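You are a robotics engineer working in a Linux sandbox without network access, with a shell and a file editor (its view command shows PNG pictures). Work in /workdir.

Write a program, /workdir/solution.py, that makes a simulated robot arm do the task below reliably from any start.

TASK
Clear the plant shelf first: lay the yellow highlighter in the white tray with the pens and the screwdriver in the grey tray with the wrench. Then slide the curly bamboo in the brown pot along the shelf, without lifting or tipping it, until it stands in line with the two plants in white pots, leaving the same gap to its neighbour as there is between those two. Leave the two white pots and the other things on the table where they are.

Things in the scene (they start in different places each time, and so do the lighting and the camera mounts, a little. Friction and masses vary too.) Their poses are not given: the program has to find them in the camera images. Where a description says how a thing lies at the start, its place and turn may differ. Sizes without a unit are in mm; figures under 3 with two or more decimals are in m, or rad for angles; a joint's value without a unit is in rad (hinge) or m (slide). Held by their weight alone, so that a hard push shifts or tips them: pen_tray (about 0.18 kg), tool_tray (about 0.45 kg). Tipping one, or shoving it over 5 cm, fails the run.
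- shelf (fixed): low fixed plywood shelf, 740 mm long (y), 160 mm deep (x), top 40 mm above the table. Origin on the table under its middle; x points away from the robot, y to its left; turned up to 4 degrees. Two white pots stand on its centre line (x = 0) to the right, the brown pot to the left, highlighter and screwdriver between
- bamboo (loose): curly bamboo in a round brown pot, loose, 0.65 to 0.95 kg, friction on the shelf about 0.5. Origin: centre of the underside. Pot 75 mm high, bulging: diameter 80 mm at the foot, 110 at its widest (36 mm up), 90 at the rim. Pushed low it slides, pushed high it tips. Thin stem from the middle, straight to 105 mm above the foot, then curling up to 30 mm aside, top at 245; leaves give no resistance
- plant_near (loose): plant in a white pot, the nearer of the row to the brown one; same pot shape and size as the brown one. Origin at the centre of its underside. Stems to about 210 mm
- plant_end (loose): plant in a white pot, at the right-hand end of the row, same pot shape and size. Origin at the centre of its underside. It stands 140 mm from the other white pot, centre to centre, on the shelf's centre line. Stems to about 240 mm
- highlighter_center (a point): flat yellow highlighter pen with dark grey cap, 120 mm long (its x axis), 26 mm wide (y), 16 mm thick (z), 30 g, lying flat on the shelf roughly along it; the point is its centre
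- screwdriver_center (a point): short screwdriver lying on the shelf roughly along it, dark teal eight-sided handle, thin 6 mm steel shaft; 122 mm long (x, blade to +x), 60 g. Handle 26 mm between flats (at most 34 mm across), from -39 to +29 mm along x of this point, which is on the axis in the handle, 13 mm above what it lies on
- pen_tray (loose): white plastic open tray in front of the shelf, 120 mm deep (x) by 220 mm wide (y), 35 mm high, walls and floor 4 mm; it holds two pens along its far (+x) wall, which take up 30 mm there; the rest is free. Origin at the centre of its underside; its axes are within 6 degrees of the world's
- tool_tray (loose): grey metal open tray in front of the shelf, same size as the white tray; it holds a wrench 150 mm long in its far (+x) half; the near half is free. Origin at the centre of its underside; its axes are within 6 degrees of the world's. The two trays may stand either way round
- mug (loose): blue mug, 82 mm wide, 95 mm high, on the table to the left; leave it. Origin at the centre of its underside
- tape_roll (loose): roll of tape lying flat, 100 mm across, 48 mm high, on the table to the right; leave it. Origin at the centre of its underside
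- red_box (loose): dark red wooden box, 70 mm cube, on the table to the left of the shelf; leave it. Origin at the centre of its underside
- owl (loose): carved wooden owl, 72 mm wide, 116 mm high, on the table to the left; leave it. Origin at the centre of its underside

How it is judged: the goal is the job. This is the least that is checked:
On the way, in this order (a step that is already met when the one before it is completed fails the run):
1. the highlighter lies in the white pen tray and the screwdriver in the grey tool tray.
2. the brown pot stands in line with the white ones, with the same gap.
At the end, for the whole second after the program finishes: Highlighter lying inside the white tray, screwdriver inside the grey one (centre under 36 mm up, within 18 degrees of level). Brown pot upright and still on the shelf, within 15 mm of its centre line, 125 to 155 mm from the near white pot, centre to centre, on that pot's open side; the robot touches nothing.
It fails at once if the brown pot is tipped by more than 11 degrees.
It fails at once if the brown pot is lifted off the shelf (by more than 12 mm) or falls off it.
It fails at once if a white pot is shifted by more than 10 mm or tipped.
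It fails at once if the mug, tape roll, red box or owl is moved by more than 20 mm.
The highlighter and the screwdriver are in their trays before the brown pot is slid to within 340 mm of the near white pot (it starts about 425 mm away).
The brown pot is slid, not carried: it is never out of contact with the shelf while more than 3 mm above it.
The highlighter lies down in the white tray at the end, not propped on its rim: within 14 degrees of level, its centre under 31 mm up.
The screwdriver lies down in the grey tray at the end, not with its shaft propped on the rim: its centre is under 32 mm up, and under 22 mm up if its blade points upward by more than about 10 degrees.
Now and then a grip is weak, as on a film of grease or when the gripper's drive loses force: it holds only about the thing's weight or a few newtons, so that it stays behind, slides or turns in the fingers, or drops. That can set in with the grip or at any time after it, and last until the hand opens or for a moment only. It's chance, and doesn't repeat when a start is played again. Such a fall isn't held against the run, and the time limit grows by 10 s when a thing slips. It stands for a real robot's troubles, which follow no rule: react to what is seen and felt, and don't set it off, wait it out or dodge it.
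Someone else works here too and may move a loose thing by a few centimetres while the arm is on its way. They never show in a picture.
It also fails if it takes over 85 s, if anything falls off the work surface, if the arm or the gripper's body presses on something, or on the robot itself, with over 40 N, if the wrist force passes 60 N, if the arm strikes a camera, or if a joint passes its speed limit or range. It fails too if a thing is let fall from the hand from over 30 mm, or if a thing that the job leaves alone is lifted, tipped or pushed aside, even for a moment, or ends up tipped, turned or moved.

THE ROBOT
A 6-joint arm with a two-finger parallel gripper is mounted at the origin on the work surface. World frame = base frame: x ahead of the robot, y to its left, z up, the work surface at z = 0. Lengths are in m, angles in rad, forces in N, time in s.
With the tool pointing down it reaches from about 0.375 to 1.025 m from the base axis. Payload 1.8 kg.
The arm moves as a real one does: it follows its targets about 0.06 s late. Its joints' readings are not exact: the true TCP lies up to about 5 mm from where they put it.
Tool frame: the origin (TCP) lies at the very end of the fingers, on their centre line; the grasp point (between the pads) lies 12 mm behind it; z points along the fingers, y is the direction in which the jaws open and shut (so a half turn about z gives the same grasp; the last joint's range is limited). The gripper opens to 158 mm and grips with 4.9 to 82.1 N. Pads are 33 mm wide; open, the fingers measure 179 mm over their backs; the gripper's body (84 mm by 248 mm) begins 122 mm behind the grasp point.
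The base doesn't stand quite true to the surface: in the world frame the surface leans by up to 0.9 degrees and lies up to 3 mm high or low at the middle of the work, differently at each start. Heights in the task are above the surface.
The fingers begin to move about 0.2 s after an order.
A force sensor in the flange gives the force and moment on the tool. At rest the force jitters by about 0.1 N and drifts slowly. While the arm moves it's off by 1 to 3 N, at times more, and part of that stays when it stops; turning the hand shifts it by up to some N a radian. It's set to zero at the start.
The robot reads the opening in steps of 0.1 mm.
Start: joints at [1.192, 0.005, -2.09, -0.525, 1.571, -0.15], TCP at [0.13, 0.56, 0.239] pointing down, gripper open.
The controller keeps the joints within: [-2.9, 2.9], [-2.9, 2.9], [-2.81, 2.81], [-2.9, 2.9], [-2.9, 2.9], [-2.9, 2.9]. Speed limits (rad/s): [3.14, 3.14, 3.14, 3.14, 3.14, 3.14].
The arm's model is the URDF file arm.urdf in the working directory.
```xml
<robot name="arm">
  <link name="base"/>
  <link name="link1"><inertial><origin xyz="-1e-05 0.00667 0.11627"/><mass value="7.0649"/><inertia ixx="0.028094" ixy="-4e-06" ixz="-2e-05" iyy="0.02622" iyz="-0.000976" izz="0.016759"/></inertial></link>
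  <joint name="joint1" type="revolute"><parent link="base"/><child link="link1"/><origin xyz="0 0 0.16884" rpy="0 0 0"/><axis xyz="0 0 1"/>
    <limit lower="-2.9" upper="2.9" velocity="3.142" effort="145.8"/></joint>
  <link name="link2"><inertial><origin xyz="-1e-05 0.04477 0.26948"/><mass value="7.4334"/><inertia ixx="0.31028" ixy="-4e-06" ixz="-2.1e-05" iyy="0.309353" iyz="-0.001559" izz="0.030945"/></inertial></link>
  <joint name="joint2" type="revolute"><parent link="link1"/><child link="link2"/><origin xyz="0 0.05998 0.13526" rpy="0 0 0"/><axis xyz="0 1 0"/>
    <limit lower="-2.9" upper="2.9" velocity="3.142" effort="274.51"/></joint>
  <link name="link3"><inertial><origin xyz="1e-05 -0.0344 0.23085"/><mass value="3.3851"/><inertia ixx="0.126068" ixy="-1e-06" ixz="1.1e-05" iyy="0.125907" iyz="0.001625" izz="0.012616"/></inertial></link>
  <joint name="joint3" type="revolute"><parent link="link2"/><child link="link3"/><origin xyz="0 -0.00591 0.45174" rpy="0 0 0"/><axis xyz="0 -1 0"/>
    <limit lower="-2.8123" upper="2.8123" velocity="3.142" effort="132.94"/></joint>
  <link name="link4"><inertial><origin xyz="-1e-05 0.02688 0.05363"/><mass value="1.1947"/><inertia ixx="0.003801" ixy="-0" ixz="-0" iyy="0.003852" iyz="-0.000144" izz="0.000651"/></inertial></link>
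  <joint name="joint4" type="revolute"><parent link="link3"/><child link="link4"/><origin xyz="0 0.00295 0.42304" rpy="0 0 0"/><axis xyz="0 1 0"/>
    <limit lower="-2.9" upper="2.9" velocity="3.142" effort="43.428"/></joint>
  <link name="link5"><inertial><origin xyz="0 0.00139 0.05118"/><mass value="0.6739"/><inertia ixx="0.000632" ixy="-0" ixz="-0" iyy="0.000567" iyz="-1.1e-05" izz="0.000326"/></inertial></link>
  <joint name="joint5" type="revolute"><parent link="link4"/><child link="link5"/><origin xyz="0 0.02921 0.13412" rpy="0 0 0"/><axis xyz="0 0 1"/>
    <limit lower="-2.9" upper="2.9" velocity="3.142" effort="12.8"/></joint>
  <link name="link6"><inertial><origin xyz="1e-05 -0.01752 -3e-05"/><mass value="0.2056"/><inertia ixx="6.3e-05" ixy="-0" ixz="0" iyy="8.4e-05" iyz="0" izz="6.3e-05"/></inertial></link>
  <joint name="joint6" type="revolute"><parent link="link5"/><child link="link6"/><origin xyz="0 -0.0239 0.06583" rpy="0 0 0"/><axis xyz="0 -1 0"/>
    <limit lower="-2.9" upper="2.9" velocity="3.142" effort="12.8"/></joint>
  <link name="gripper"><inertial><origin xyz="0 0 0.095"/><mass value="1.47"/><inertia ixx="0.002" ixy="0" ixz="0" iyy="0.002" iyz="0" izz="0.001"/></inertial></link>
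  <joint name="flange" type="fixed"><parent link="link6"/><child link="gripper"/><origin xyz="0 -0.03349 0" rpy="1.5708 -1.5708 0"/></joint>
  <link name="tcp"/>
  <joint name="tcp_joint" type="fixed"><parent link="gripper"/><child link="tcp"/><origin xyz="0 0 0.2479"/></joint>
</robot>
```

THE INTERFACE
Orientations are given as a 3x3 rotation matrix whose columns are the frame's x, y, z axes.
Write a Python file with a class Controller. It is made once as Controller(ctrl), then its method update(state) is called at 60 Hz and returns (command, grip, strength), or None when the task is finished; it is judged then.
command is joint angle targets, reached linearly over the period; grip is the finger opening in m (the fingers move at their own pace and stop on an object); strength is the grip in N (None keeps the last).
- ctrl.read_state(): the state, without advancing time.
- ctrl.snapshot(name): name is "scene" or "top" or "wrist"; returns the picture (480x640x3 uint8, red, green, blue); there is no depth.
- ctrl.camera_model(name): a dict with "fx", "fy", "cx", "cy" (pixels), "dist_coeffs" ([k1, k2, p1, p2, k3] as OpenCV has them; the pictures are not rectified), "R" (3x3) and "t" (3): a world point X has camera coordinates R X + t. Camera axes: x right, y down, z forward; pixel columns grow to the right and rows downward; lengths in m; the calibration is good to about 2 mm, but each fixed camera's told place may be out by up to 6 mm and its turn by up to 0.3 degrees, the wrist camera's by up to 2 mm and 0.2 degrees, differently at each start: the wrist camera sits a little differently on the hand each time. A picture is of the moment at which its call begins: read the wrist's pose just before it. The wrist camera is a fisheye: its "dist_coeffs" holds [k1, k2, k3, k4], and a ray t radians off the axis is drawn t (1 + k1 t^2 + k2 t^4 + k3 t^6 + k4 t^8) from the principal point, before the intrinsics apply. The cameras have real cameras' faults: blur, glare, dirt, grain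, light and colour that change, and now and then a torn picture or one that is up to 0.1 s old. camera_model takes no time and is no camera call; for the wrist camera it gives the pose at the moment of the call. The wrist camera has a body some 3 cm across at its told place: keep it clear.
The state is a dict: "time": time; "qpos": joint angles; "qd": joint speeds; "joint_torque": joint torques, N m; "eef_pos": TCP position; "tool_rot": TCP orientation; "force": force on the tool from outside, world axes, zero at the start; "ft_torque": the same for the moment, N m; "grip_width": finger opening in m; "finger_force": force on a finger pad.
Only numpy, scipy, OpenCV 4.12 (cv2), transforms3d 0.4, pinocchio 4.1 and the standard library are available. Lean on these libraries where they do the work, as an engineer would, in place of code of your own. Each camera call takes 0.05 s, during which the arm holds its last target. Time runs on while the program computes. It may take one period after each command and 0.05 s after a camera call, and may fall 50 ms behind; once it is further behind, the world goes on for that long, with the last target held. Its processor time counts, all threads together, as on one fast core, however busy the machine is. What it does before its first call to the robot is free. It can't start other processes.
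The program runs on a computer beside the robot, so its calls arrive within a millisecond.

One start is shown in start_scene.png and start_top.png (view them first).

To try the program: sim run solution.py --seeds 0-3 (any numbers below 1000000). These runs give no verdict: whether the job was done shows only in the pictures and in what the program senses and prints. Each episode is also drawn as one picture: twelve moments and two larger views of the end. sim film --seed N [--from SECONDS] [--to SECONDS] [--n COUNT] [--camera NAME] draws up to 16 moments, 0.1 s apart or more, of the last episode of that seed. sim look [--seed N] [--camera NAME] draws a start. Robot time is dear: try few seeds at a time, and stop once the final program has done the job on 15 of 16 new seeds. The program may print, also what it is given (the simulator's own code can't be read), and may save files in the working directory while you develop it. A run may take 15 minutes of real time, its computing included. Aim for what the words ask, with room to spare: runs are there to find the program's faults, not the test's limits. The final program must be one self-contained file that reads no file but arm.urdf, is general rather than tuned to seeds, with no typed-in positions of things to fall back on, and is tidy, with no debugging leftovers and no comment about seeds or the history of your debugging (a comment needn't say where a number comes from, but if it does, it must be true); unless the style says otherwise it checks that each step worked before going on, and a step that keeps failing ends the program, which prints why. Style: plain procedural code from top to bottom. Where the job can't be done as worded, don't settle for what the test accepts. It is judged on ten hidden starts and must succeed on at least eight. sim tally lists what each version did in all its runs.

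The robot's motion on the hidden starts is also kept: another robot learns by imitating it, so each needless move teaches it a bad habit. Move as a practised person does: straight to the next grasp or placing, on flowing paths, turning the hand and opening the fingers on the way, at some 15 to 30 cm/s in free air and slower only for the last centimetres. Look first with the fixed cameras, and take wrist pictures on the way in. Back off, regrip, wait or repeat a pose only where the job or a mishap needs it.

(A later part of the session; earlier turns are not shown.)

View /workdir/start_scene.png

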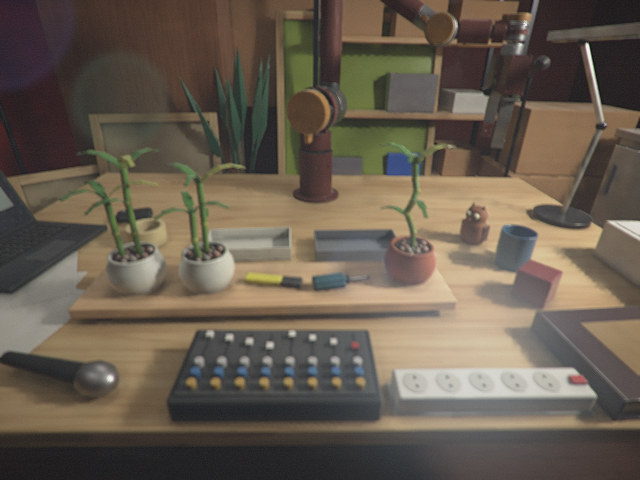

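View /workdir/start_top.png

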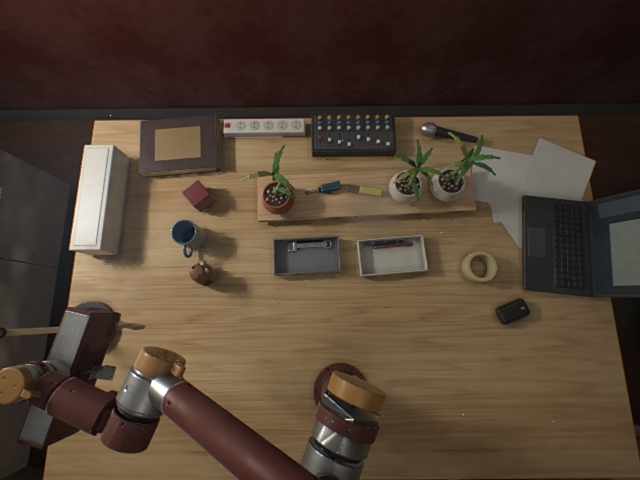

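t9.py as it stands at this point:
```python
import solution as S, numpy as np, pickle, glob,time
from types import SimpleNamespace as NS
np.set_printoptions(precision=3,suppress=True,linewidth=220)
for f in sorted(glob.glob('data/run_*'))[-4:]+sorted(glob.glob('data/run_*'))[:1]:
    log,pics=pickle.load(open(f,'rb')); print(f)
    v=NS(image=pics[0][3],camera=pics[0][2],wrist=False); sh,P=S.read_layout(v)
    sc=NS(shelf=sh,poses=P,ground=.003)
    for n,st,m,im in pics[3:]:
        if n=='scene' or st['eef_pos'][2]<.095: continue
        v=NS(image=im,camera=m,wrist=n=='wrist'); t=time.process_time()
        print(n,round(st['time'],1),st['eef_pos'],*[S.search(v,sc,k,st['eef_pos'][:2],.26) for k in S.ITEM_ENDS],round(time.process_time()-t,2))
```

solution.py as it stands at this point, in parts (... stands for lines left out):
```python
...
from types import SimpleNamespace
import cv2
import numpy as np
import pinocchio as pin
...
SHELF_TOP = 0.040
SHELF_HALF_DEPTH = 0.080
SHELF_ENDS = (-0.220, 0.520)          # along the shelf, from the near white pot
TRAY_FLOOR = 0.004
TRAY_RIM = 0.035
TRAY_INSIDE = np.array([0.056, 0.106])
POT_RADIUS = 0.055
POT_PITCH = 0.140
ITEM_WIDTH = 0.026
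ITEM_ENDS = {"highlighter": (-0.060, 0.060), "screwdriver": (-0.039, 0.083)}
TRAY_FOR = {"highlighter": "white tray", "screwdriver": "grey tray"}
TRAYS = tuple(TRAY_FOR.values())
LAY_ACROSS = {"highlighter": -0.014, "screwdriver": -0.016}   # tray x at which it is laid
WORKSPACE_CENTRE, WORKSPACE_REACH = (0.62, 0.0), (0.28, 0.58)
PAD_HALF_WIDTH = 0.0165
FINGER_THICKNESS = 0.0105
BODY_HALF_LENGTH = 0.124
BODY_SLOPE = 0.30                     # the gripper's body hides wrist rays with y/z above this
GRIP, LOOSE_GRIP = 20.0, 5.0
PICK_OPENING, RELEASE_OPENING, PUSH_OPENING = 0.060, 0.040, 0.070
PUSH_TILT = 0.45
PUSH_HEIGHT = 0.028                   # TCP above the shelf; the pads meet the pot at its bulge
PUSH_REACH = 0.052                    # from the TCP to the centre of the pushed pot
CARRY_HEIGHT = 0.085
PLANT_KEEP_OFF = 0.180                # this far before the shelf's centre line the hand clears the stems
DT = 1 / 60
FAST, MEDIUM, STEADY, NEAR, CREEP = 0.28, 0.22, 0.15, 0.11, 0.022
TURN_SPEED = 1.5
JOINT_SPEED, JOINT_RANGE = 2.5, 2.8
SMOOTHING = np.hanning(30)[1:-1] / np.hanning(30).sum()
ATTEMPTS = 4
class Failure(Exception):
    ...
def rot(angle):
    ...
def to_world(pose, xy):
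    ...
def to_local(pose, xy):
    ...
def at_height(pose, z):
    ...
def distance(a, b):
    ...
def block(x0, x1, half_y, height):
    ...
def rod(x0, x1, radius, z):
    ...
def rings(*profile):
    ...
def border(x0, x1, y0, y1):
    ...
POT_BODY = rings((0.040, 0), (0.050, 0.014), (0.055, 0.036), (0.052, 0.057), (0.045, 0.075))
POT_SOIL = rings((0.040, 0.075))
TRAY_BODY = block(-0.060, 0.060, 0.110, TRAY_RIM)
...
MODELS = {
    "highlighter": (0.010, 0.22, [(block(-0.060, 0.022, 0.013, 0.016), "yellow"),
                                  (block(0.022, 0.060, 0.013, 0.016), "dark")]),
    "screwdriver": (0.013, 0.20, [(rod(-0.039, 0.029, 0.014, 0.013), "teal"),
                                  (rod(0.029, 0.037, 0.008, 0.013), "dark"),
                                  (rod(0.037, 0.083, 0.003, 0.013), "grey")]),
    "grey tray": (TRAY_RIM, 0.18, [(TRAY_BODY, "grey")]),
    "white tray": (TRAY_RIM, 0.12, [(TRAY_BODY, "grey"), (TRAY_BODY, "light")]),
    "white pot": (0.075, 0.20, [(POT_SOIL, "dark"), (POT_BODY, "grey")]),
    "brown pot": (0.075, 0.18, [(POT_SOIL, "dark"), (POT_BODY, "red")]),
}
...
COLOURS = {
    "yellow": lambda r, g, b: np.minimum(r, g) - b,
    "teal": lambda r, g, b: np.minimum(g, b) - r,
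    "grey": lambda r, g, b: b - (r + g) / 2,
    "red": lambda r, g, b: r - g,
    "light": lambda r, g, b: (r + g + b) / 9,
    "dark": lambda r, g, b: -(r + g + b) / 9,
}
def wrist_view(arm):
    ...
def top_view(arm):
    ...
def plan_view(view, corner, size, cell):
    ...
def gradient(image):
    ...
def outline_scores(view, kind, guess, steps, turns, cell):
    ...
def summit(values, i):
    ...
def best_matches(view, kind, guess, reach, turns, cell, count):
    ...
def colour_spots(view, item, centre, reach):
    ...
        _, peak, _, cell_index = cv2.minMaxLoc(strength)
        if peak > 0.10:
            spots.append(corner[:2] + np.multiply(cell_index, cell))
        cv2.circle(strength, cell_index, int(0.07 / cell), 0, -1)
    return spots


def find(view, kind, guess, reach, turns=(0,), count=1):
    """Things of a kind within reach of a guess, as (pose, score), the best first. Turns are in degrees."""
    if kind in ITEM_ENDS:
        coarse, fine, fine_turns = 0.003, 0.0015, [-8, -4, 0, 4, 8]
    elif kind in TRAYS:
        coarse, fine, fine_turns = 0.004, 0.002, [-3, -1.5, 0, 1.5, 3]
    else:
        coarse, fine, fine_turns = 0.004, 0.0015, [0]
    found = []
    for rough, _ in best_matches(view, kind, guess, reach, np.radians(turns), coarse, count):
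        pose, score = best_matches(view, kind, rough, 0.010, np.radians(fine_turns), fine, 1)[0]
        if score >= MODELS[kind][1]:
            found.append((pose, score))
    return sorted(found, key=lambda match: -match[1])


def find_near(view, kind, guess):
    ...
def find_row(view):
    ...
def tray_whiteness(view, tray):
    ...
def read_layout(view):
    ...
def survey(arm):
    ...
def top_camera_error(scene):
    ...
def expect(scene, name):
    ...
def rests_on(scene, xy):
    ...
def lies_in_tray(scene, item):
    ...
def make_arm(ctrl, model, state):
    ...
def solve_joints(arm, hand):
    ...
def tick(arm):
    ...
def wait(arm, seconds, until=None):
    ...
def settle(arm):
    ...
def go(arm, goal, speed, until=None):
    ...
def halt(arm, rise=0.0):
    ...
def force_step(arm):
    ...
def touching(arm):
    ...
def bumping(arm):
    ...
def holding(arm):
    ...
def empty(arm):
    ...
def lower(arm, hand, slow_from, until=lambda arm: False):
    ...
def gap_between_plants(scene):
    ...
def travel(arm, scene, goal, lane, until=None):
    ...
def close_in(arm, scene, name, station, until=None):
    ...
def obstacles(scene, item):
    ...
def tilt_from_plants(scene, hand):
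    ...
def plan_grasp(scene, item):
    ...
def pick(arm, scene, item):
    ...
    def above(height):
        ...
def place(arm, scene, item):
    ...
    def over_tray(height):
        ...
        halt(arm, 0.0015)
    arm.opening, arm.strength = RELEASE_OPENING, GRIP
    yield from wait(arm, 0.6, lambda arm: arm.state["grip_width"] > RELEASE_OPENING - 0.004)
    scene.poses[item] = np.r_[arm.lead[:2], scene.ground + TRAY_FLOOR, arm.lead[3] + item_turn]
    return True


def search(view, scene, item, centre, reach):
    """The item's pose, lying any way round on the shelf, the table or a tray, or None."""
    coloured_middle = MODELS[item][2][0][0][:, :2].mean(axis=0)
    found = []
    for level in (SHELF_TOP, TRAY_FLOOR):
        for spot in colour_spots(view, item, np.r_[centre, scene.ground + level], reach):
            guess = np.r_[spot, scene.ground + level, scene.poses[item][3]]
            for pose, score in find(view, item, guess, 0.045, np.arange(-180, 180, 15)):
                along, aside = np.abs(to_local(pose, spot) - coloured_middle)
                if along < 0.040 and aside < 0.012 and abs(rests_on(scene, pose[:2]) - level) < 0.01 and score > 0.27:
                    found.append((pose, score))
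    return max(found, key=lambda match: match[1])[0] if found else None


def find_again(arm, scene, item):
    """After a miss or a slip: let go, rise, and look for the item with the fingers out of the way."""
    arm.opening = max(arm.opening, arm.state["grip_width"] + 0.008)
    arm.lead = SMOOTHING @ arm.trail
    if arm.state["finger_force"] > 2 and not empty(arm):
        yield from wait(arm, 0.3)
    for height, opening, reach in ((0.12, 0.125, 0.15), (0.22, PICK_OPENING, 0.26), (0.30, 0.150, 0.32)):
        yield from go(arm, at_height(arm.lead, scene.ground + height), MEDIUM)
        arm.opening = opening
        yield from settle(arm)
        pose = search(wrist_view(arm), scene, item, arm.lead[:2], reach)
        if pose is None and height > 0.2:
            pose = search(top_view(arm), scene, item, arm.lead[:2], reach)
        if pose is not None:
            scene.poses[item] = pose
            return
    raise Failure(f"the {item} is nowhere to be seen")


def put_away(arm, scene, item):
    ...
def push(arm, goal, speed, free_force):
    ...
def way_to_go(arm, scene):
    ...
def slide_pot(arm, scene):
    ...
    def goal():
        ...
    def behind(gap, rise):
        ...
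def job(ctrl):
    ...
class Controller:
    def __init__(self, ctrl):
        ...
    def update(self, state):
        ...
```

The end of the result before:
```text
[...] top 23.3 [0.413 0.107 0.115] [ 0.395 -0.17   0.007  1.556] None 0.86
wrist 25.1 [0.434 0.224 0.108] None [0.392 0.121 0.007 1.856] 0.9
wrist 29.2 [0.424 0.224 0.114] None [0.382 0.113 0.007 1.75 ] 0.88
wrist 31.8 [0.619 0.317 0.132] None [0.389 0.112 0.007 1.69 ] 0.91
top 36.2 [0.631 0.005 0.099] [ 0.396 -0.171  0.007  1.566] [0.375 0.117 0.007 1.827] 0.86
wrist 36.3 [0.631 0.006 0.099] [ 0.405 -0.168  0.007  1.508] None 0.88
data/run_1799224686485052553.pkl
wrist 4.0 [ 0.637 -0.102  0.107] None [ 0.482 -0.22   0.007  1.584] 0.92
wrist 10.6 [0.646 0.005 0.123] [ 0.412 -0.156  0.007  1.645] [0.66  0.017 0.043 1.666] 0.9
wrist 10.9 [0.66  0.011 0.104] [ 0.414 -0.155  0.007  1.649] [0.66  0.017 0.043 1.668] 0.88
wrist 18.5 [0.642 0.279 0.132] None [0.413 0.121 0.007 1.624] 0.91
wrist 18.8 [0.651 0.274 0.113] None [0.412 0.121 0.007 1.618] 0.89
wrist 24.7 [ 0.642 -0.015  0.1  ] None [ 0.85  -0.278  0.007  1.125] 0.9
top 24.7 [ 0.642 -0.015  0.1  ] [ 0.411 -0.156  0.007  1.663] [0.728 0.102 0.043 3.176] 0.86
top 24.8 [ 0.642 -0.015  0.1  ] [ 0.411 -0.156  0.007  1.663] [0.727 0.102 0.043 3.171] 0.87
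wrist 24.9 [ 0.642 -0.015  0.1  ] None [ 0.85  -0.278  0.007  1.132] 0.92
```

```bash
cd /workdir; cat > t10.py <<'E'
import solution as S, numpy as np, pickle, glob,time,cv2
from types import SimpleNamespace as NS
np.set_printoptions(precision=2,suppress=True,linewidth=220)
def tints(view,item,pose):
    height,_,((points,colour),*_)=S.MODELS[item]
    x0,x1=points[:,0].min()+.008,points[:,0].max()-.008
    logs,sight=S.plan_view(view,np.r_[pose[:2]-.09,pose[2]+height],(90,90),.002)
    L=[]
    for ys in ((-.007,0,.007),(-.026,-.021),(.021,.026)):
        c=np.round((S.to_world(pose,[[x,y] for x in np.linspace(x0,x1,9) for y in ys])-pose[:2]+.09)/.002).astype(int)
        L.append(np.median(logs[c[:,1],c[:,0]],0))
    return np.array([S.COLOURS[colour](*(L[0]-l)) for l in L[1:]]),S.COLOURS[colour](*L[0])
R=[]
for f in sorted(glob.glob('data/run_*')):
    log,pics=pickle.load(open(f,'rb'))
    v=NS(image=pics[0][3],camera=pics[0][2],wrist=False); sh,P=S.read_layout(v)
    sc=NS(shelf=sh,poses=P,ground=.003)
    for n,st,m,im in pics[2:]:
        if n=='scene' or (st['eef_pos'][2]<.095): continue
        v=NS(image=im,camera=m,wrist=n=='wrist')
        for k in S.ITEM_ENDS:
            p=S.search(v,sc,k,st['eef_pos'][:2],.26)
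            if p is None: continue
            fl,ab=tints(v,k,p); s=S.best_matches(v,k,p,.004,np.array([0.]),.0015,1)[0][1]
            known=S.distance(p,P[k])<.03 or S.distance(p,P[S.TRAY_FOR[k]])<.055
            R.append((k,known,round(float(fl.min()),2),round(float(ab),2),round(float(s),2),n,f[-8:-4],round(st['time'],1),p))
for k in S.ITEM_ENDS:
    T=sorted([r for r in R if r[0]==k and r[1]],key=lambda r:r[2]); print(k,len(T)); [print(*r) for r in T[:8]]; print('abs',np.sort([r[3] for r in T])[:10])
    [print(*r) for r in sorted([r for r in R if r[0]==k and not r[1]],key=lambda r:r[2])]
E
python t10.py
```

```text
highlighter 70
highlighter True -0.02 0.16 0.31 top 7017 21.7 [0.42 0.12 0.01 1.6 ]
highlighter True 0.05 0.19 0.37 top 2315 22.6 [0.42 0.13 0.01 1.54]
highlighter True 0.19 0.63 0.37 wrist 1869 3.4 [0.65 0.06 0.04 1.83]
highlighter True 0.21 0.55 0.42 wrist 9448 3.9 [ 0.61 -0.1   0.04  1.5 ]
highlighter True 0.24 0.36 0.53 wrist 2553 3.7 [ 0.64 -0.1   0.04  1.56]
highlighter True 0.24 0.26 0.32 wrist 2553 10.6 [ 0.41 -0.16  0.01  1.65]
highlighter True 0.29 0.31 0.35 wrist 2553 10.9 [ 0.41 -0.16  0.01  1.65]
highlighter True 0.29 0.58 0.48 wrist 9389 3.9 [0.62 0.03 0.04 1.63]
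abs [0.16 0.19 0.26 0.31 0.32 0.36 0.39 0.39 0.41 0.5 ]
highlighter False -0.1 0.37 0.36 top 6162 0.1 [0.03 0.76 0.01 1.25]
highlighter False -0.06 0.28 0.29 top 0268 0.1 [0.01 0.76 0.01 1.27]
highlighter False -0.04 0.27 0.28 top 1869 0.1 [0.01 0.75 0.01 1.08]
highlighter False 0.05 0.31 0.31 top 5654 0.1 [0.02 0.75 0.01 1.2 ]
highlighter False 0.05 0.27 0.3 top 1475 0.1 [-0.01  0.71  0.01  2.89]
highlighter False 0.06 0.32 0.31 top 9448 0.1 [0.14 0.81 0.01 2.85]
highlighter False 0.1 0.31 0.31 top 3328 0.1 [0.23 0.77 0.01 1.44]
highlighter False 0.2 0.31 0.29 top 7017 0.1 [0.03 0.73 0.01 2.8 ]
highlighter False 0.21 0.59 0.31 wrist 0268 8.8 [ 0.5  -0.09  0.01  1.34]
highlighter False 0.25 0.55 0.44 wrist 3579 14.1 [0.58 0.01 0.04 1.53]
highlighter False 0.31 0.61 0.39 wrist 3579 13.2 [ 0.57 -0.02  0.04 -1.62]
highlighter False 0.32 0.72 0.47 wrist 0268 10.1 [ 0.5  -0.06  0.01  1.53]
highlighter False 0.39 0.47 0.38 wrist 3579 4.0 [ 0.46 -0.2   0.01  1.94]
highlighter False 0.45 0.51 0.39 wrist 5654 4.0 [ 0.46 -0.21  0.01  1.85]
screwdriver 60
screwdriver True 0.18 0.38 0.27 wrist 0268 31.8 [0.39 0.11 0.01 1.69]
screwdriver True 0.19 0.35 0.35 wrist 2553 18.8 [0.41 0.12 0.01 1.62]
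screwdriver True 0.19 0.17 0.41 wrist 0424 10.3 [0.63 0.04 0.04 1.77]
screwdriver True 0.2 0.17 0.4 wrist 6162 3.7 [ 0.63 -0.09  0.04  1.64]
screwdriver True 0.22 0.41 0.35 wrist 1869 18.7 [0.34 0.23 0.01 1.52]
screwdriver True 0.23 0.24 0.42 wrist 1869 10.8 [ 0.62 -0.09  0.04  1.67]
screwdriver True 0.23 0.29 0.32 top 0268 36.2 [0.37 0.12 0.01 1.83]
screwdriver True 0.24 0.36 0.34 wrist 2553 18.5 [0.41 0.12 0.01 1.62]
abs [0.16 0.17 0.17 0.2  0.22 0.23 0.24 0.28 0.29 0.3 ]
screwdriver False -0.08 -0.01 0.27 wrist 2553 4.0 [ 0.48 -0.22  0.01  1.58]
screwdriver False -0.04 0.03 0.41 wrist 9951 6.8 [ 0.42 -0.28  0.01  1.61]
screwdriver False -0.02 -0.02 0.35 wrist 5654 18.5 [0.47 0.05 0.01 1.48]
screwdriver False -0.01 -0.07 0.28 wrist 9448 3.9 [ 0.86 -0.31  0.01  1.1 ]
screwdriver False 0.0 -0.0 0.29 wrist 5654 18.8 [0.45 0.12 0.01 1.57]
screwdriver False 0.01 -0.04 0.28 wrist 0424 21.4 [ 0.45 -0.16  0.01  1.52]
screwdriver False 0.02 -0.0 0.3 wrist 1475 17.8 [0.4  0.18 0.01 1.58]
screwdriver False 0.02 -0.0 0.28 wrist 9951 31.0 [ 0.39 -0.25  0.01  1.57]
screwdriver False 0.04 -0.03 0.36 top 9951 30.9 [ 0.42 -0.29  0.01  1.64]
screwdriver False 0.14 -0.08 0.28 top 9448 0.1 [0.04 0.76 0.01 1.32]
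screwdriver False 0.18 -0.18 0.32 wrist 7039 17.4 [0.68 0.05 0.04 1.57]
screwdriver False 0.2 -0.16 0.35 top 6162 0.1 [0.07 0.76 0.01 1.33]
screwdriver False 0.2 -0.02 0.3 top 1475 0.1 [0.05 0.76 0.01 1.31]
screwdriver False 0.22 -0.07 0.31 wrist 2553 24.9 [ 0.85 -0.28  0.01  1.13]
screwdriver False 0.23 -0.07 0.3 wrist 2553 24.7 [ 0.85 -0.28  0.01  1.12]
screwdriver False 0.25 -0.12 0.28 top 1869 23.4 [0.67 0.15 0.04 3.26]
screwdriver False 0.27 0.24 0.48 wrist 1869 3.4 [ 0.64 -0.09  0.04  1.72]
screwdriver False 0.34 -0.04 0.28 top 2553 24.8 [0.73 0.1  0.04 3.17]
screwdriver False 0.35 -0.05 0.28 top 2553 24.7 [0.73 0.1  0.04 3.18]
screwdriver False 0.36 -0.03 0.31 top 0424 21.3 [0.7  0.11 0.04 0.07]
screwdriver False 0.38 -0.02 0.32 wrist 6162 11.8 [ 0.81 -0.31  0.01  1.12]
screwdriver False 0.39 -0.16 0.33 top 6162 23.7 [0.75 0.1  0.01 3.18]
screwdriver False 0.4 0.17 0.28 wrist 7017 10.6 [ 0.53 -0.28  0.01  0.11]
screwdriver False 0.41 -0.13 0.31 top 2315 22.6 [ 0.68  0.06  0.04 -0.04]
screwdriver False 0.41 -0.12 0.33 top 7017 21.7 [0.69 0.17 0.04 3.22]
screwdriver False 0.49 -0.15 0.35 top 5654 23.4 [0.71 0.11 0.04 3.17]
screwdriver False 0.52 0.41 0.49 wrist 9951 18.2 [0.4  0.03 0.01 1.44]
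screwdriver False 0.52 0.4 0.56 wrist 9951 19.2 [0.41 0.03 0.01 1.46]
screwdriver False 0.53 -0.0 0.35 top 9448 21.3 [0.66 0.1  0.04 3.22]
screwdriver False 0.56 -0.14 0.35 top 3328 21.2 [0.67 0.28 0.04 3.34]
```

```bash
cd /workdir; python - <<'E'
s=open('solution.py').read()
def rep(a,b):
    global s
    assert s.count(a)==1,a
    s=s.replace(a,b)
def between(a,b,new):
    global s
    i=s.index(a); j=s.index(b,i); s=s[:i]+new+s[j:]
rep('def find(view','''def shows_colour(view, item, pose):
    """Whether the item's main part has its colour at this pose, and more so than what is on either side."""
    height, _, ((points, colour), *_) = MODELS[item]
    logs, _ = plan_view(view, pose[:3] + [-0.09, -0.09, height], (90, 90), 0.002)
    strips = []
    for ys in ((-0.007, 0, 0.007), (-0.026, -0.021), (0.021, 0.026)):
        samples = [[x, y] for x in np.linspace(points[:, 0].min(), points[:, 0].max(), 11)[1:-1] for y in ys]
        columns, rows = np.round((to_world(pose, samples) - pose[:2] + 0.09) / 0.002).astype(int).T
        strips.append(np.median(logs[rows, columns], axis=0))
    own, *sides = strips
    return all(COLOURS[colour](*(own - other)) > 0.12 for other in [0, *sides])


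def find(view''')
between('def search(','def find_again(','''def search(view, scene, item, centre, reach):
    """The item's pose, lying any way round on the shelf, the table or a tray, or None."""
    found = []
    for level in (SHELF_TOP, TRAY_FLOOR):
        for spot in colour_spots(view, item, np.r_[centre, scene.ground + level], reach):
            if abs(rests_on(scene, spot) - level) < 0.01:
                guess = np.r_[spot, scene.ground + level, scene.poses[item][3]]
                found += find(view, item, guess, 0.035, np.arange(-180, 180, 15))
    found = [(pose, score) for pose, score in found if score > 0.28 and shows_colour(view, item, pose)]
    return max(found, key=lambda match: match[1])[0] if found else None


''')
open('solution.py','w').write(s)
E
python t9.py | awk '{print $NF}' | sort | uniq -c | tail -4; cat solution.py rec_tail.py fault_tail.py > recf.py; sim run recf.py --seeds 14-19 | grep -v drawn
```

```text
      1 data/run_1799225280434529389.pkl
      1 data/run_1799225281483503579.pkl
      1 data/run_1799225284659299951.pkl
      1 data/run_1799225291157470268.pkl
seed 14: ran (22.42 s, 1.08 s of it while the program computed)
  peaks (forces smoothed over 0.04 s; joint_speed as a share of its limit): {'wrist_N': 12.84, 'joint_speed': 0.28}
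  printed:
      3.71 W highlighter [0.6266 0.0544 0.04   1.5131] 0.5131132 [ 0.0059 -0.0016]
      4.78 halt z 0.0442 [-10.9   0.8  17.3]
      INJECT drop at 6.11
    the highlighter slipped from the fingers
      7.19 W highlighter NONE 
      7.19 W highlighter NONE 
      7.19 W highlighter NONE 
      8.28 W highlighter NONE 
      8.28 W highlighter [ 0.545  -0.0884  0.0082  1.6574] 0.278535 [0.0056 0.02  ]
      8.28 W highlighter [ 0.4205 -0.0305  0.0082  3.0809] 0.22677153 [ 0.0131 -0.0061]
      8.28 T highlighter [ 0.6945 -0.2595  0.0442 -0.5438] 0.23971929 [-0.0039 -0.0041]
      8.28 T highlighter [ 0.5355 -0.0607  0.0082  1.6125] 0.41596687 [ 0.0081 -0.0003]
      8.28 T highlighter [ 0.5562 -0.1986  0.0082  3.5434] 0.24736935 [ 0.0318 -0.0031]
      9.74 W highlighter [ 0.5442 -0.0653  0.0082  1.626 ] 0.46314123 [ 0.0087 -0.0046]
      10.21 W highlighter [ 0.5427 -0.0646  0.0082  1.6247] 0.47259986 [-0.0015  0.0007]
      11.21 halt z 0.0440 [-4.   0.7  5.1]
    missed the highlighter
      12.44 W highlighter [ 0.542  -0.0652  0.0082  1.6058] 0.50341713 [-0.0007  0.0384]
      12.44 W highlighter [ 0.4285 -0.0332  0.0082 -0.044 ] 0.26955357 [-0.0122  0.0014]
      12.44 W highlighter [ 0.542  -0.0654  0.0082  1.6061] 0.498066 [ 0.0323 -0.0338]
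      12.99 W highlighter [ 0.5419 -0.0645  0.0082  1.6114] 0.49780637 [-0.0001  0.0007]
      13.99 halt z 0.0439 [-14.2   3.8  23.3]
    missed the highlighter
      15.22 W highlighter [ 0.5412 -0.0656  0.0082  1.6209] 0.5068011 [-0.0007  0.0349]
      15.22 W highlighter [ 0.4402 -0.0339  0.0082 -0.0465] 0.25040603 [-0.0177  0.0036]
      15.22 W highlighter NONE 
      15.78 W highlighter [ 0.5418 -0.065   0.0082  1.6166] 0.50170106 [0.0005 0.0006]
      16.77 halt z 0.0439 [-14.2   3.3  23.6]
    missed the highlighter
      18.01 W highlighter [ 0.5415 -0.0651  0.0082  1.624 ] 0.5305098 [-0.0003  0.0359]
      18.01 W highlighter [ 0.4388 -0.0335  0.0082 -0.0571] 0.26760396 [-0.016   0.0044]
      18.01 W highlighter NONE 
      18.56 W highlighter [ 0.5418 -0.0655  0.0082  1.6139] 0.50047475 [ 0.0003 -0.0004]
      19.56 halt z 0.0439 [-14.5   3.5  23. ]
    missed the highlighter
      20.79 W highlighter [ 0.5421 -0.0653  0.0082  1.6267] 0.48844218 [0.0003 0.0302]
      20.79 W highlighter [ 0.4292 -0.033   0.0082 -0.0471] 0.26297745 [-0.0136  0.0025]
      20.79 W highlighter NONE 
    gave up: the highlighter could not be laid in the white tray
    REC data/run_1799225560306760799.pkl
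seed 15: ran (24.66 s, 1.21 s of it while the program computed)
  peaks (forces smoothed over 0.04 s; joint_speed as a share of its limit): {'wrist_N': 17.58, 'joint_speed': 0.47}
  printed:
      3.52 W screwdriver [0.573  0.1613 0.04   1.8026] 0.49074283 [0.005  0.0009]
      4.66 halt z 0.0426 [-6.4 -1.  11.1]
      INJECT drop at 5.73
    the screwdriver slipped from the fingers
      6.83 W screwdriver [0.5726 0.0268 0.0426 1.7555] 0.21060732 [-0.0042 -0.0016]
      6.83 W screwdriver NONE 
      6.83 W screwdriver [0.4003 0.066  0.0066 0.0597] 0.4949705 [-0.0145 -0.0014]
      6.83 W screwdriver NONE 
      8.63 W screwdriver [0.3991 0.0683 0.0066 0.0842] 0.5872161 [-0.0011  0.0023]
      10.12 halt z -0.0000 [-9.8 -1.3 20.7]
      12.80 W grey tray [ 0.3846 -0.2519  0.0026 -0.09  ] 0.49983373 [ 0.     -0.0036]
      14.18 halt z 0.0038 [-1.6  0.3  5.8]
      14.45 W screwdriver [ 0.3719 -0.2349  0.0066 -1.6613] 0.34144363 [0.0019 0.0002]
      16.93 W highlighter [0.5664 0.0378 0.0426 1.8034] 0.4639236 [ 0.0024 -0.    ]
      18.03 halt z 0.0410 [-5.2  0.1  9. ]
      INJECT drop at 19.22
      INJECT shift white tray [-0.0301  0.0178]
    the highlighter slipped from the fingers
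      20.32 W highlighter NONE 
      20.32 W highlighter [0.45   0.1343 0.005  1.6437] 0.43982276 [0.     0.0427]
      20.32 W highlighter [0.45   0.1344 0.005  1.6433] 0.4432238 [ 0.018  -0.0382]
      21.40 W highlighter [0.4502 0.1351 0.005  1.6124] 0.3828174 [0.0022 0.0276]
      21.40 W highlighter [0.6426 0.2935 0.005  0.6905] 0.22275902 [-0.0214 -0.0151]
      21.40 W highlighter [0.4909 0.1356 0.005  1.5258] 0.29737312 [-0.0021 -0.0319]
      21.40 T highlighter [0.2762 0.1795 0.005  1.9542] 0.2680537 [-0.0127  0.021 ]
      21.40 T highlighter NONE 
      21.40 T highlighter [0.44   0.1339 0.005  1.5724] 0.42949632 [-0.002   0.0174]
      22.71 W highlighter [ 0.5923  0.3091  0.041  -0.6483] 0.22122818 [0.0003 0.0006]
      22.71 W highlighter [0.4849 0.0548 0.005  1.545 ] 0.28698996 [ 0.0369 -0.0377]
      22.71 W highlighter [0.4507 0.1358 0.005  1.6171] 0.4067367 [ 0.0148 -0.0377]
      22.71 T highlighter [ 0.6121 -0.1343  0.041  -0.8594] 0.23566747 [ 0.0111 -0.0078]
      22.71 T highlighter NONE 
      22.71 T highlighter [0.1883 0.0358 0.005  3.4093] 0.25155386 [0.0223 0.0363]
    gave up: the highlighter is nowhere to be seen
    REC data/run_1799225563375606894.pkl
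seed 16: ran (35.09 s, 0.74 s of it while the program computed)
  peaks (forces smoothed over 0.04 s; joint_speed as a share of its limit): {'wrist_N': 9.8, 'joint_speed': 0.4}
  printed:
      3.61 W screwdriver [0.6323 0.056  0.04   1.6651] 0.40671566 [0.0103 0.009 ]
      3.98 W screwdriver [0.6313 0.0568 0.04   1.6586] 0.42250693 [-0.001   0.0007]
      4.96 halt z 0.0453 [-9.1  0.5 14.4]
      INJECT drop at 6.80
    the screwdriver slipped from the fingers
      7.89 W screwdriver [ 0.4031 -0.1521  0.0093  4.3726] 0.37742513 [0.0032 0.0123]
      7.89 W screwdriver [ 0.4065 -0.1422  0.0093  1.3402] 0.2926328 [ 0.0396 -0.0438]
      8.68 W screwdriver [ 0.4054 -0.1556  0.0093  4.3717] 0.35862842 [ 0.0023 -0.0035]
      11.00 halt z 0.0167 [-2.8  0.6  4.8]
    missed the screwdriver
      13.12 W screwdriver [ 0.4085 -0.1624  0.0093  4.287 ] 0.3491013 [0.0013 0.0061]
      13.12 W screwdriver NONE 
      13.72 W screwdriver [ 0.4085 -0.1623  0.0093  4.2803] 0.35608068 [-0.      0.0002]
      15.96 halt z 0.0175 [-2.   0.9  6.6]
      17.48 W grey tray [ 0.436  -0.1867  0.0053 -0.0458] 0.61333066 [-0.0031 -0.0041]
      18.21 halt z 0.0238 [-1.3  2.7  4.7]
      19.01 halt z 0.0206 [-2.3  2.2 10.1]
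      19.27 W screwdriver [ 0.4208 -0.1789  0.0093  4.6728] 0.32721484 [-0.0005 -0.0224]
      INJECT shift highlighter [0.0346 0.0026]
      21.34 W highlighter [ 0.6372 -0.0659  0.0453  1.6352] 0.3340105 [-0.0328 -0.0019]
      21.89 W highlighter [ 0.6365 -0.0665  0.0453  1.6538] 0.4185367 [-0.0007 -0.0006]
      22.89 halt z 0.0462 [-7.3  1.8 12.8]
      INJECT drop at 24.85
      25.16 W white tray [ 0.436   0.1467  0.0062 -0.0361] 0.36840418 [-0.0014  0.0005]
    the highlighter slipped from the fingers
      26.06 W highlighter [0.4511 0.1476 0.0102 1.4207] 0.5978947 [0.0067 0.0398]
      26.06 W highlighter [0.522  0.228  0.0102 4.6264] 0.22366779 [ 0.0027 -0.0057]
      26.06 W highlighter NONE 
      27.14 W highlighter [0.4512 0.1476 0.0102 1.4275] 0.5070185 [0.0059 0.0419]
      27.14 W highlighter NONE 
      27.14 W highlighter [0.5152 0.0888 0.0102 1.5245] 0.2342211 [0.0009 0.043 ]
      29.23 W brown pot [0.6342 0.2286 0.0462 0.    ] 0.47241002 [-0.0014  0.0018]
      32.61 T brown pot [ 0.6268 -0.0726  0.04    0.    ] 0.3589256 [-0.0008  0.0016]
    done: the brown pot stands 142 mm from its neighbour and 1 mm off the line
    REC data/run_1799225576501036582.pkl
seed 17: ran (29.09 s, 0.57 s of it while the program computed)
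  peaks (forces smoothed over 0.04 s; joint_speed as a share of its limit): {'wrist_N': 15.96, 'joint_speed': 0.58}
  printed:
      3.91 W highlighter [ 0.6748 -0.0638  0.04    1.3526] 0.54407275 [ 0.0116 -0.0045]
      5.06 halt z 0.0440 [-6.2  1.  10.3]
      INJECT drop at 6.38
    the highlighter slipped from the fingers
      7.46 W highlighter [ 0.464  -0.1165  0.008  -1.8122] 0.46590528 [0.0023 0.0054]
      7.46 W highlighter [ 0.4661 -0.2515  0.008  -0.0356] 0.28497234 [-0.0346 -0.0006]
      7.46 W highlighter [ 0.4662 -0.2513  0.008  -0.0373] 0.28926608 [ 0.0374 -0.0004]
      INJECT shift screwdriver [0.0249 0.0123]
      9.21 W screwdriver [0.6498 0.0541 0.044  1.5168] 0.48378643 [-0.0289 -0.0117]
      9.74 W screwdriver [0.6513 0.0534 0.044  1.5253] 0.52839553 [ 0.0015 -0.0007]
      10.72 halt z 0.0453 [-8.1  0.5 14.1]
      INJECT drop at 12.07
      INJECT shift grey tray [-0.0332  0.011 ]
    the screwdriver slipped from the fingers
      13.16 W screwdriver [0.4478 0.0633 0.0093 0.3053] 0.56929624 [0.0141 0.0066]
      13.16 W screwdriver [0.3909 0.2163 0.0093 1.694 ] 0.20128216 [ 0.0022 -0.0144]
      13.16 W screwdriver [0.5164 0.1252 0.0093 3.2405] 0.22974055 [-0.0343 -0.0065]
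      15.07 W screwdriver [0.4482 0.0628 0.0093 0.3316] 0.522661 [ 0.0004 -0.0005]
      16.51 halt z 0.0039 [-8.3 -2.3 17.8]
      INJECT shift grey tray [-0.0332  0.011 ]
      19.12 W grey tray [ 0.49    0.2253  0.0053 -0.0021] 0.5078076 [ 0.0297 -0.009 ]
      19.66 W grey tray [0.4914 0.2241 0.0053 0.0023] 0.497886 [ 0.0015 -0.0012]
      20.89 halt z 0.0103 [-1.1 -1.1  6.9]
      21.16 W screwdriver [ 0.4775  0.2404  0.0093 -1.619 ] 0.34691778 [0.002 0.001]
      23.07 W brown pot [0.6592 0.2309 0.0453 0.    ] 0.5246336 [-0.0001 -0.0001]
      26.61 T brown pot [ 0.6625 -0.0765  0.04    0.    ] 0.43724728 [ 0.0014 -0.0026]
    done: the brown pot stands 137 mm from its neighbour and 1 mm off the line
    REC data/run_1799225570773743905.pkl
seed 18: ran (27.92 s, 0.39 s of it while the program computed)
  peaks (forces smoothed over 0.04 s; joint_speed as a share of its limit): {'wrist_N': 11.85, 'joint_speed': 0.61}
  printed:
      INJECT shift highlighter [-0.0205 -0.0142]
      3.94 W highlighter [ 0.5242 -0.1696  0.04    1.329 ] 0.3234935 [0.0263 0.0119]
      4.46 W highlighter [ 0.5238 -0.1671  0.04    1.3212] 0.3493412 [-0.0004  0.0025]
      5.46 halt z 0.0456 [-7.3  3.1 12.6]
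      INJECT drop at 7.45
      7.51 W white tray [ 0.3451 -0.2724  0.0051 -0.0383] 0.31420362 [-0.003  -0.0054]
    the highlighter slipped from the fingers
      8.76 W highlighter NONE 
      8.76 W highlighter [ 0.358  -0.2679  0.0091  1.3832] 0.4272213 [0.0026 0.0095]
      8.76 W highlighter NONE 
      8.76 W highlighter NONE 
      10.72 W screwdriver [ 0.555  -0.048   0.0451  1.4659] 0.40923652 [0.0018 0.0054]
      11.76 halt z 0.0459 [-10.    2.   16.5]
      INJECT drop at 12.30
      INJECT shift grey tray [0.0182 0.0299]
    the screwdriver slipped from the fingers
      13.41 W screwdriver [ 0.5514 -0.05    0.0459  1.4781] 0.43833888 [-0.0033 -0.014 ]
      13.93 W screwdriver [ 0.5515 -0.0506  0.0459  1.4824] 0.43179712 [ 0.0001 -0.0006]
      14.96 halt z 0.0458 [-13.8   2.3  22.4]
      INJECT shift grey tray [0.0182 0.0299]
      17.99 W grey tray [0.3621 0.2314 0.0058 0.0744] 0.39927658 [-0.023  -0.0286]
      18.57 W grey tray [0.3585 0.2307 0.0058 0.0768] 0.33158997 [-0.0036 -0.0007]
      19.88 halt z 0.0091 [-4.  -0.9 10.3]
      20.14 W screwdriver [0.345  0.212  0.0098 1.6383] 0.2709839 [ 0.0012 -0.0021]
      22.06 W brown pot [0.5476 0.1127 0.0458 0.    ] 0.33592445 [-0.0007  0.0004]
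      25.44 T brown pot [ 0.5449 -0.1747  0.04    0.    ] 0.37109527 [0.0009 0.0009]
    done: the brown pot stands 141 mm from its neighbour and 1 mm off the line
    REC data/run_1799225588036840763.pkl
seed 19: ran (28.59 s, 0.34 s of it while the program computed)
  peaks (forces smoothed over 0.04 s; joint_speed as a share of its limit): {'wrist_N': 8.79, 'joint_speed': 0.32}
  printed:
      INJECT shift screwdriver [ 0.0027 -0.0174]
      3.98 W screwdriver [ 0.6407 -0.0821  0.04    1.7548] 0.37469658 [-0.0053  0.0173]
      4.40 W screwdriver [ 0.6411 -0.0815  0.04    1.7638] 0.36357698 [0.0004 0.0006]
      5.42 halt z 0.0440 [-9.7  1.8 16.4]
      INJECT drop at 7.04
      INJECT shift grey tray [0.0162 0.031 ]
      7.47 W grey tray [ 0.4438 -0.1728  0.004  -0.0763] 0.45881885 [-0.0173 -0.0354]
    the screwdriver slipped from the fingers
      8.22 W screwdriver [ 0.4585 -0.1457  0.008   1.496 ] 0.29840255 [0.0024 0.0209]
      8.70 W screwdriver [ 0.4595 -0.1466  0.008   1.5137] 0.30879855 [ 0.001  -0.0008]
      9.85 halt z 0.0120 [-3.3  1.   8.5]
      INJECT shift grey tray [0.0162 0.031 ]
      11.67 W grey tray [ 0.4406 -0.1725  0.004  -0.0792] 0.44319692 [-0.0205 -0.0351]
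      12.28 W grey tray [ 0.4425 -0.174   0.004  -0.0759] 0.40191704 [ 0.0019 -0.0015]
      13.67 halt z 0.0053 [-0.7  0.5  6. ]
      13.93 W screwdriver [ 0.4266 -0.1865  0.008   1.4982] 0.29484966 [0.0012 0.0016]
      INJECT shift highlighter [-0.0104  0.0167]
      16.23 W highlighter [0.6787 0.0568 0.044  1.6729] 0.47397602 [ 0.0119 -0.0166]
      16.67 W highlighter [0.6784 0.056  0.044  1.6792] 0.44725007 [-0.0003 -0.0007]
      17.63 halt z 0.0455 [-9.6 -0.6 15.9]
      INJECT drop at 19.36
      19.78 W white tray [0.4398 0.1418 0.0055 0.0676] 0.31330442 [-0.0015  0.0036]
    the highlighter slipped from the fingers
      20.53 W highlighter [0.4433 0.1294 0.0095 1.5902] 0.5370033 [-0.002   0.0373]
      20.53 W highlighter NONE 
      20.53 W highlighter NONE 
      22.56 W brown pot [0.6488 0.2212 0.0455 0.    ] 0.42572832 [ 0.0018 -0.0013]
      26.11 T brown pot [ 0.6516 -0.0926  0.04    0.    ] 0.3928068 [ 0.002  -0.0033]
    done: the brown pot stands 137 mm from its neighbour and 2 mm off the line
    REC data/run_1799225595409853337.pkl
6 run
```

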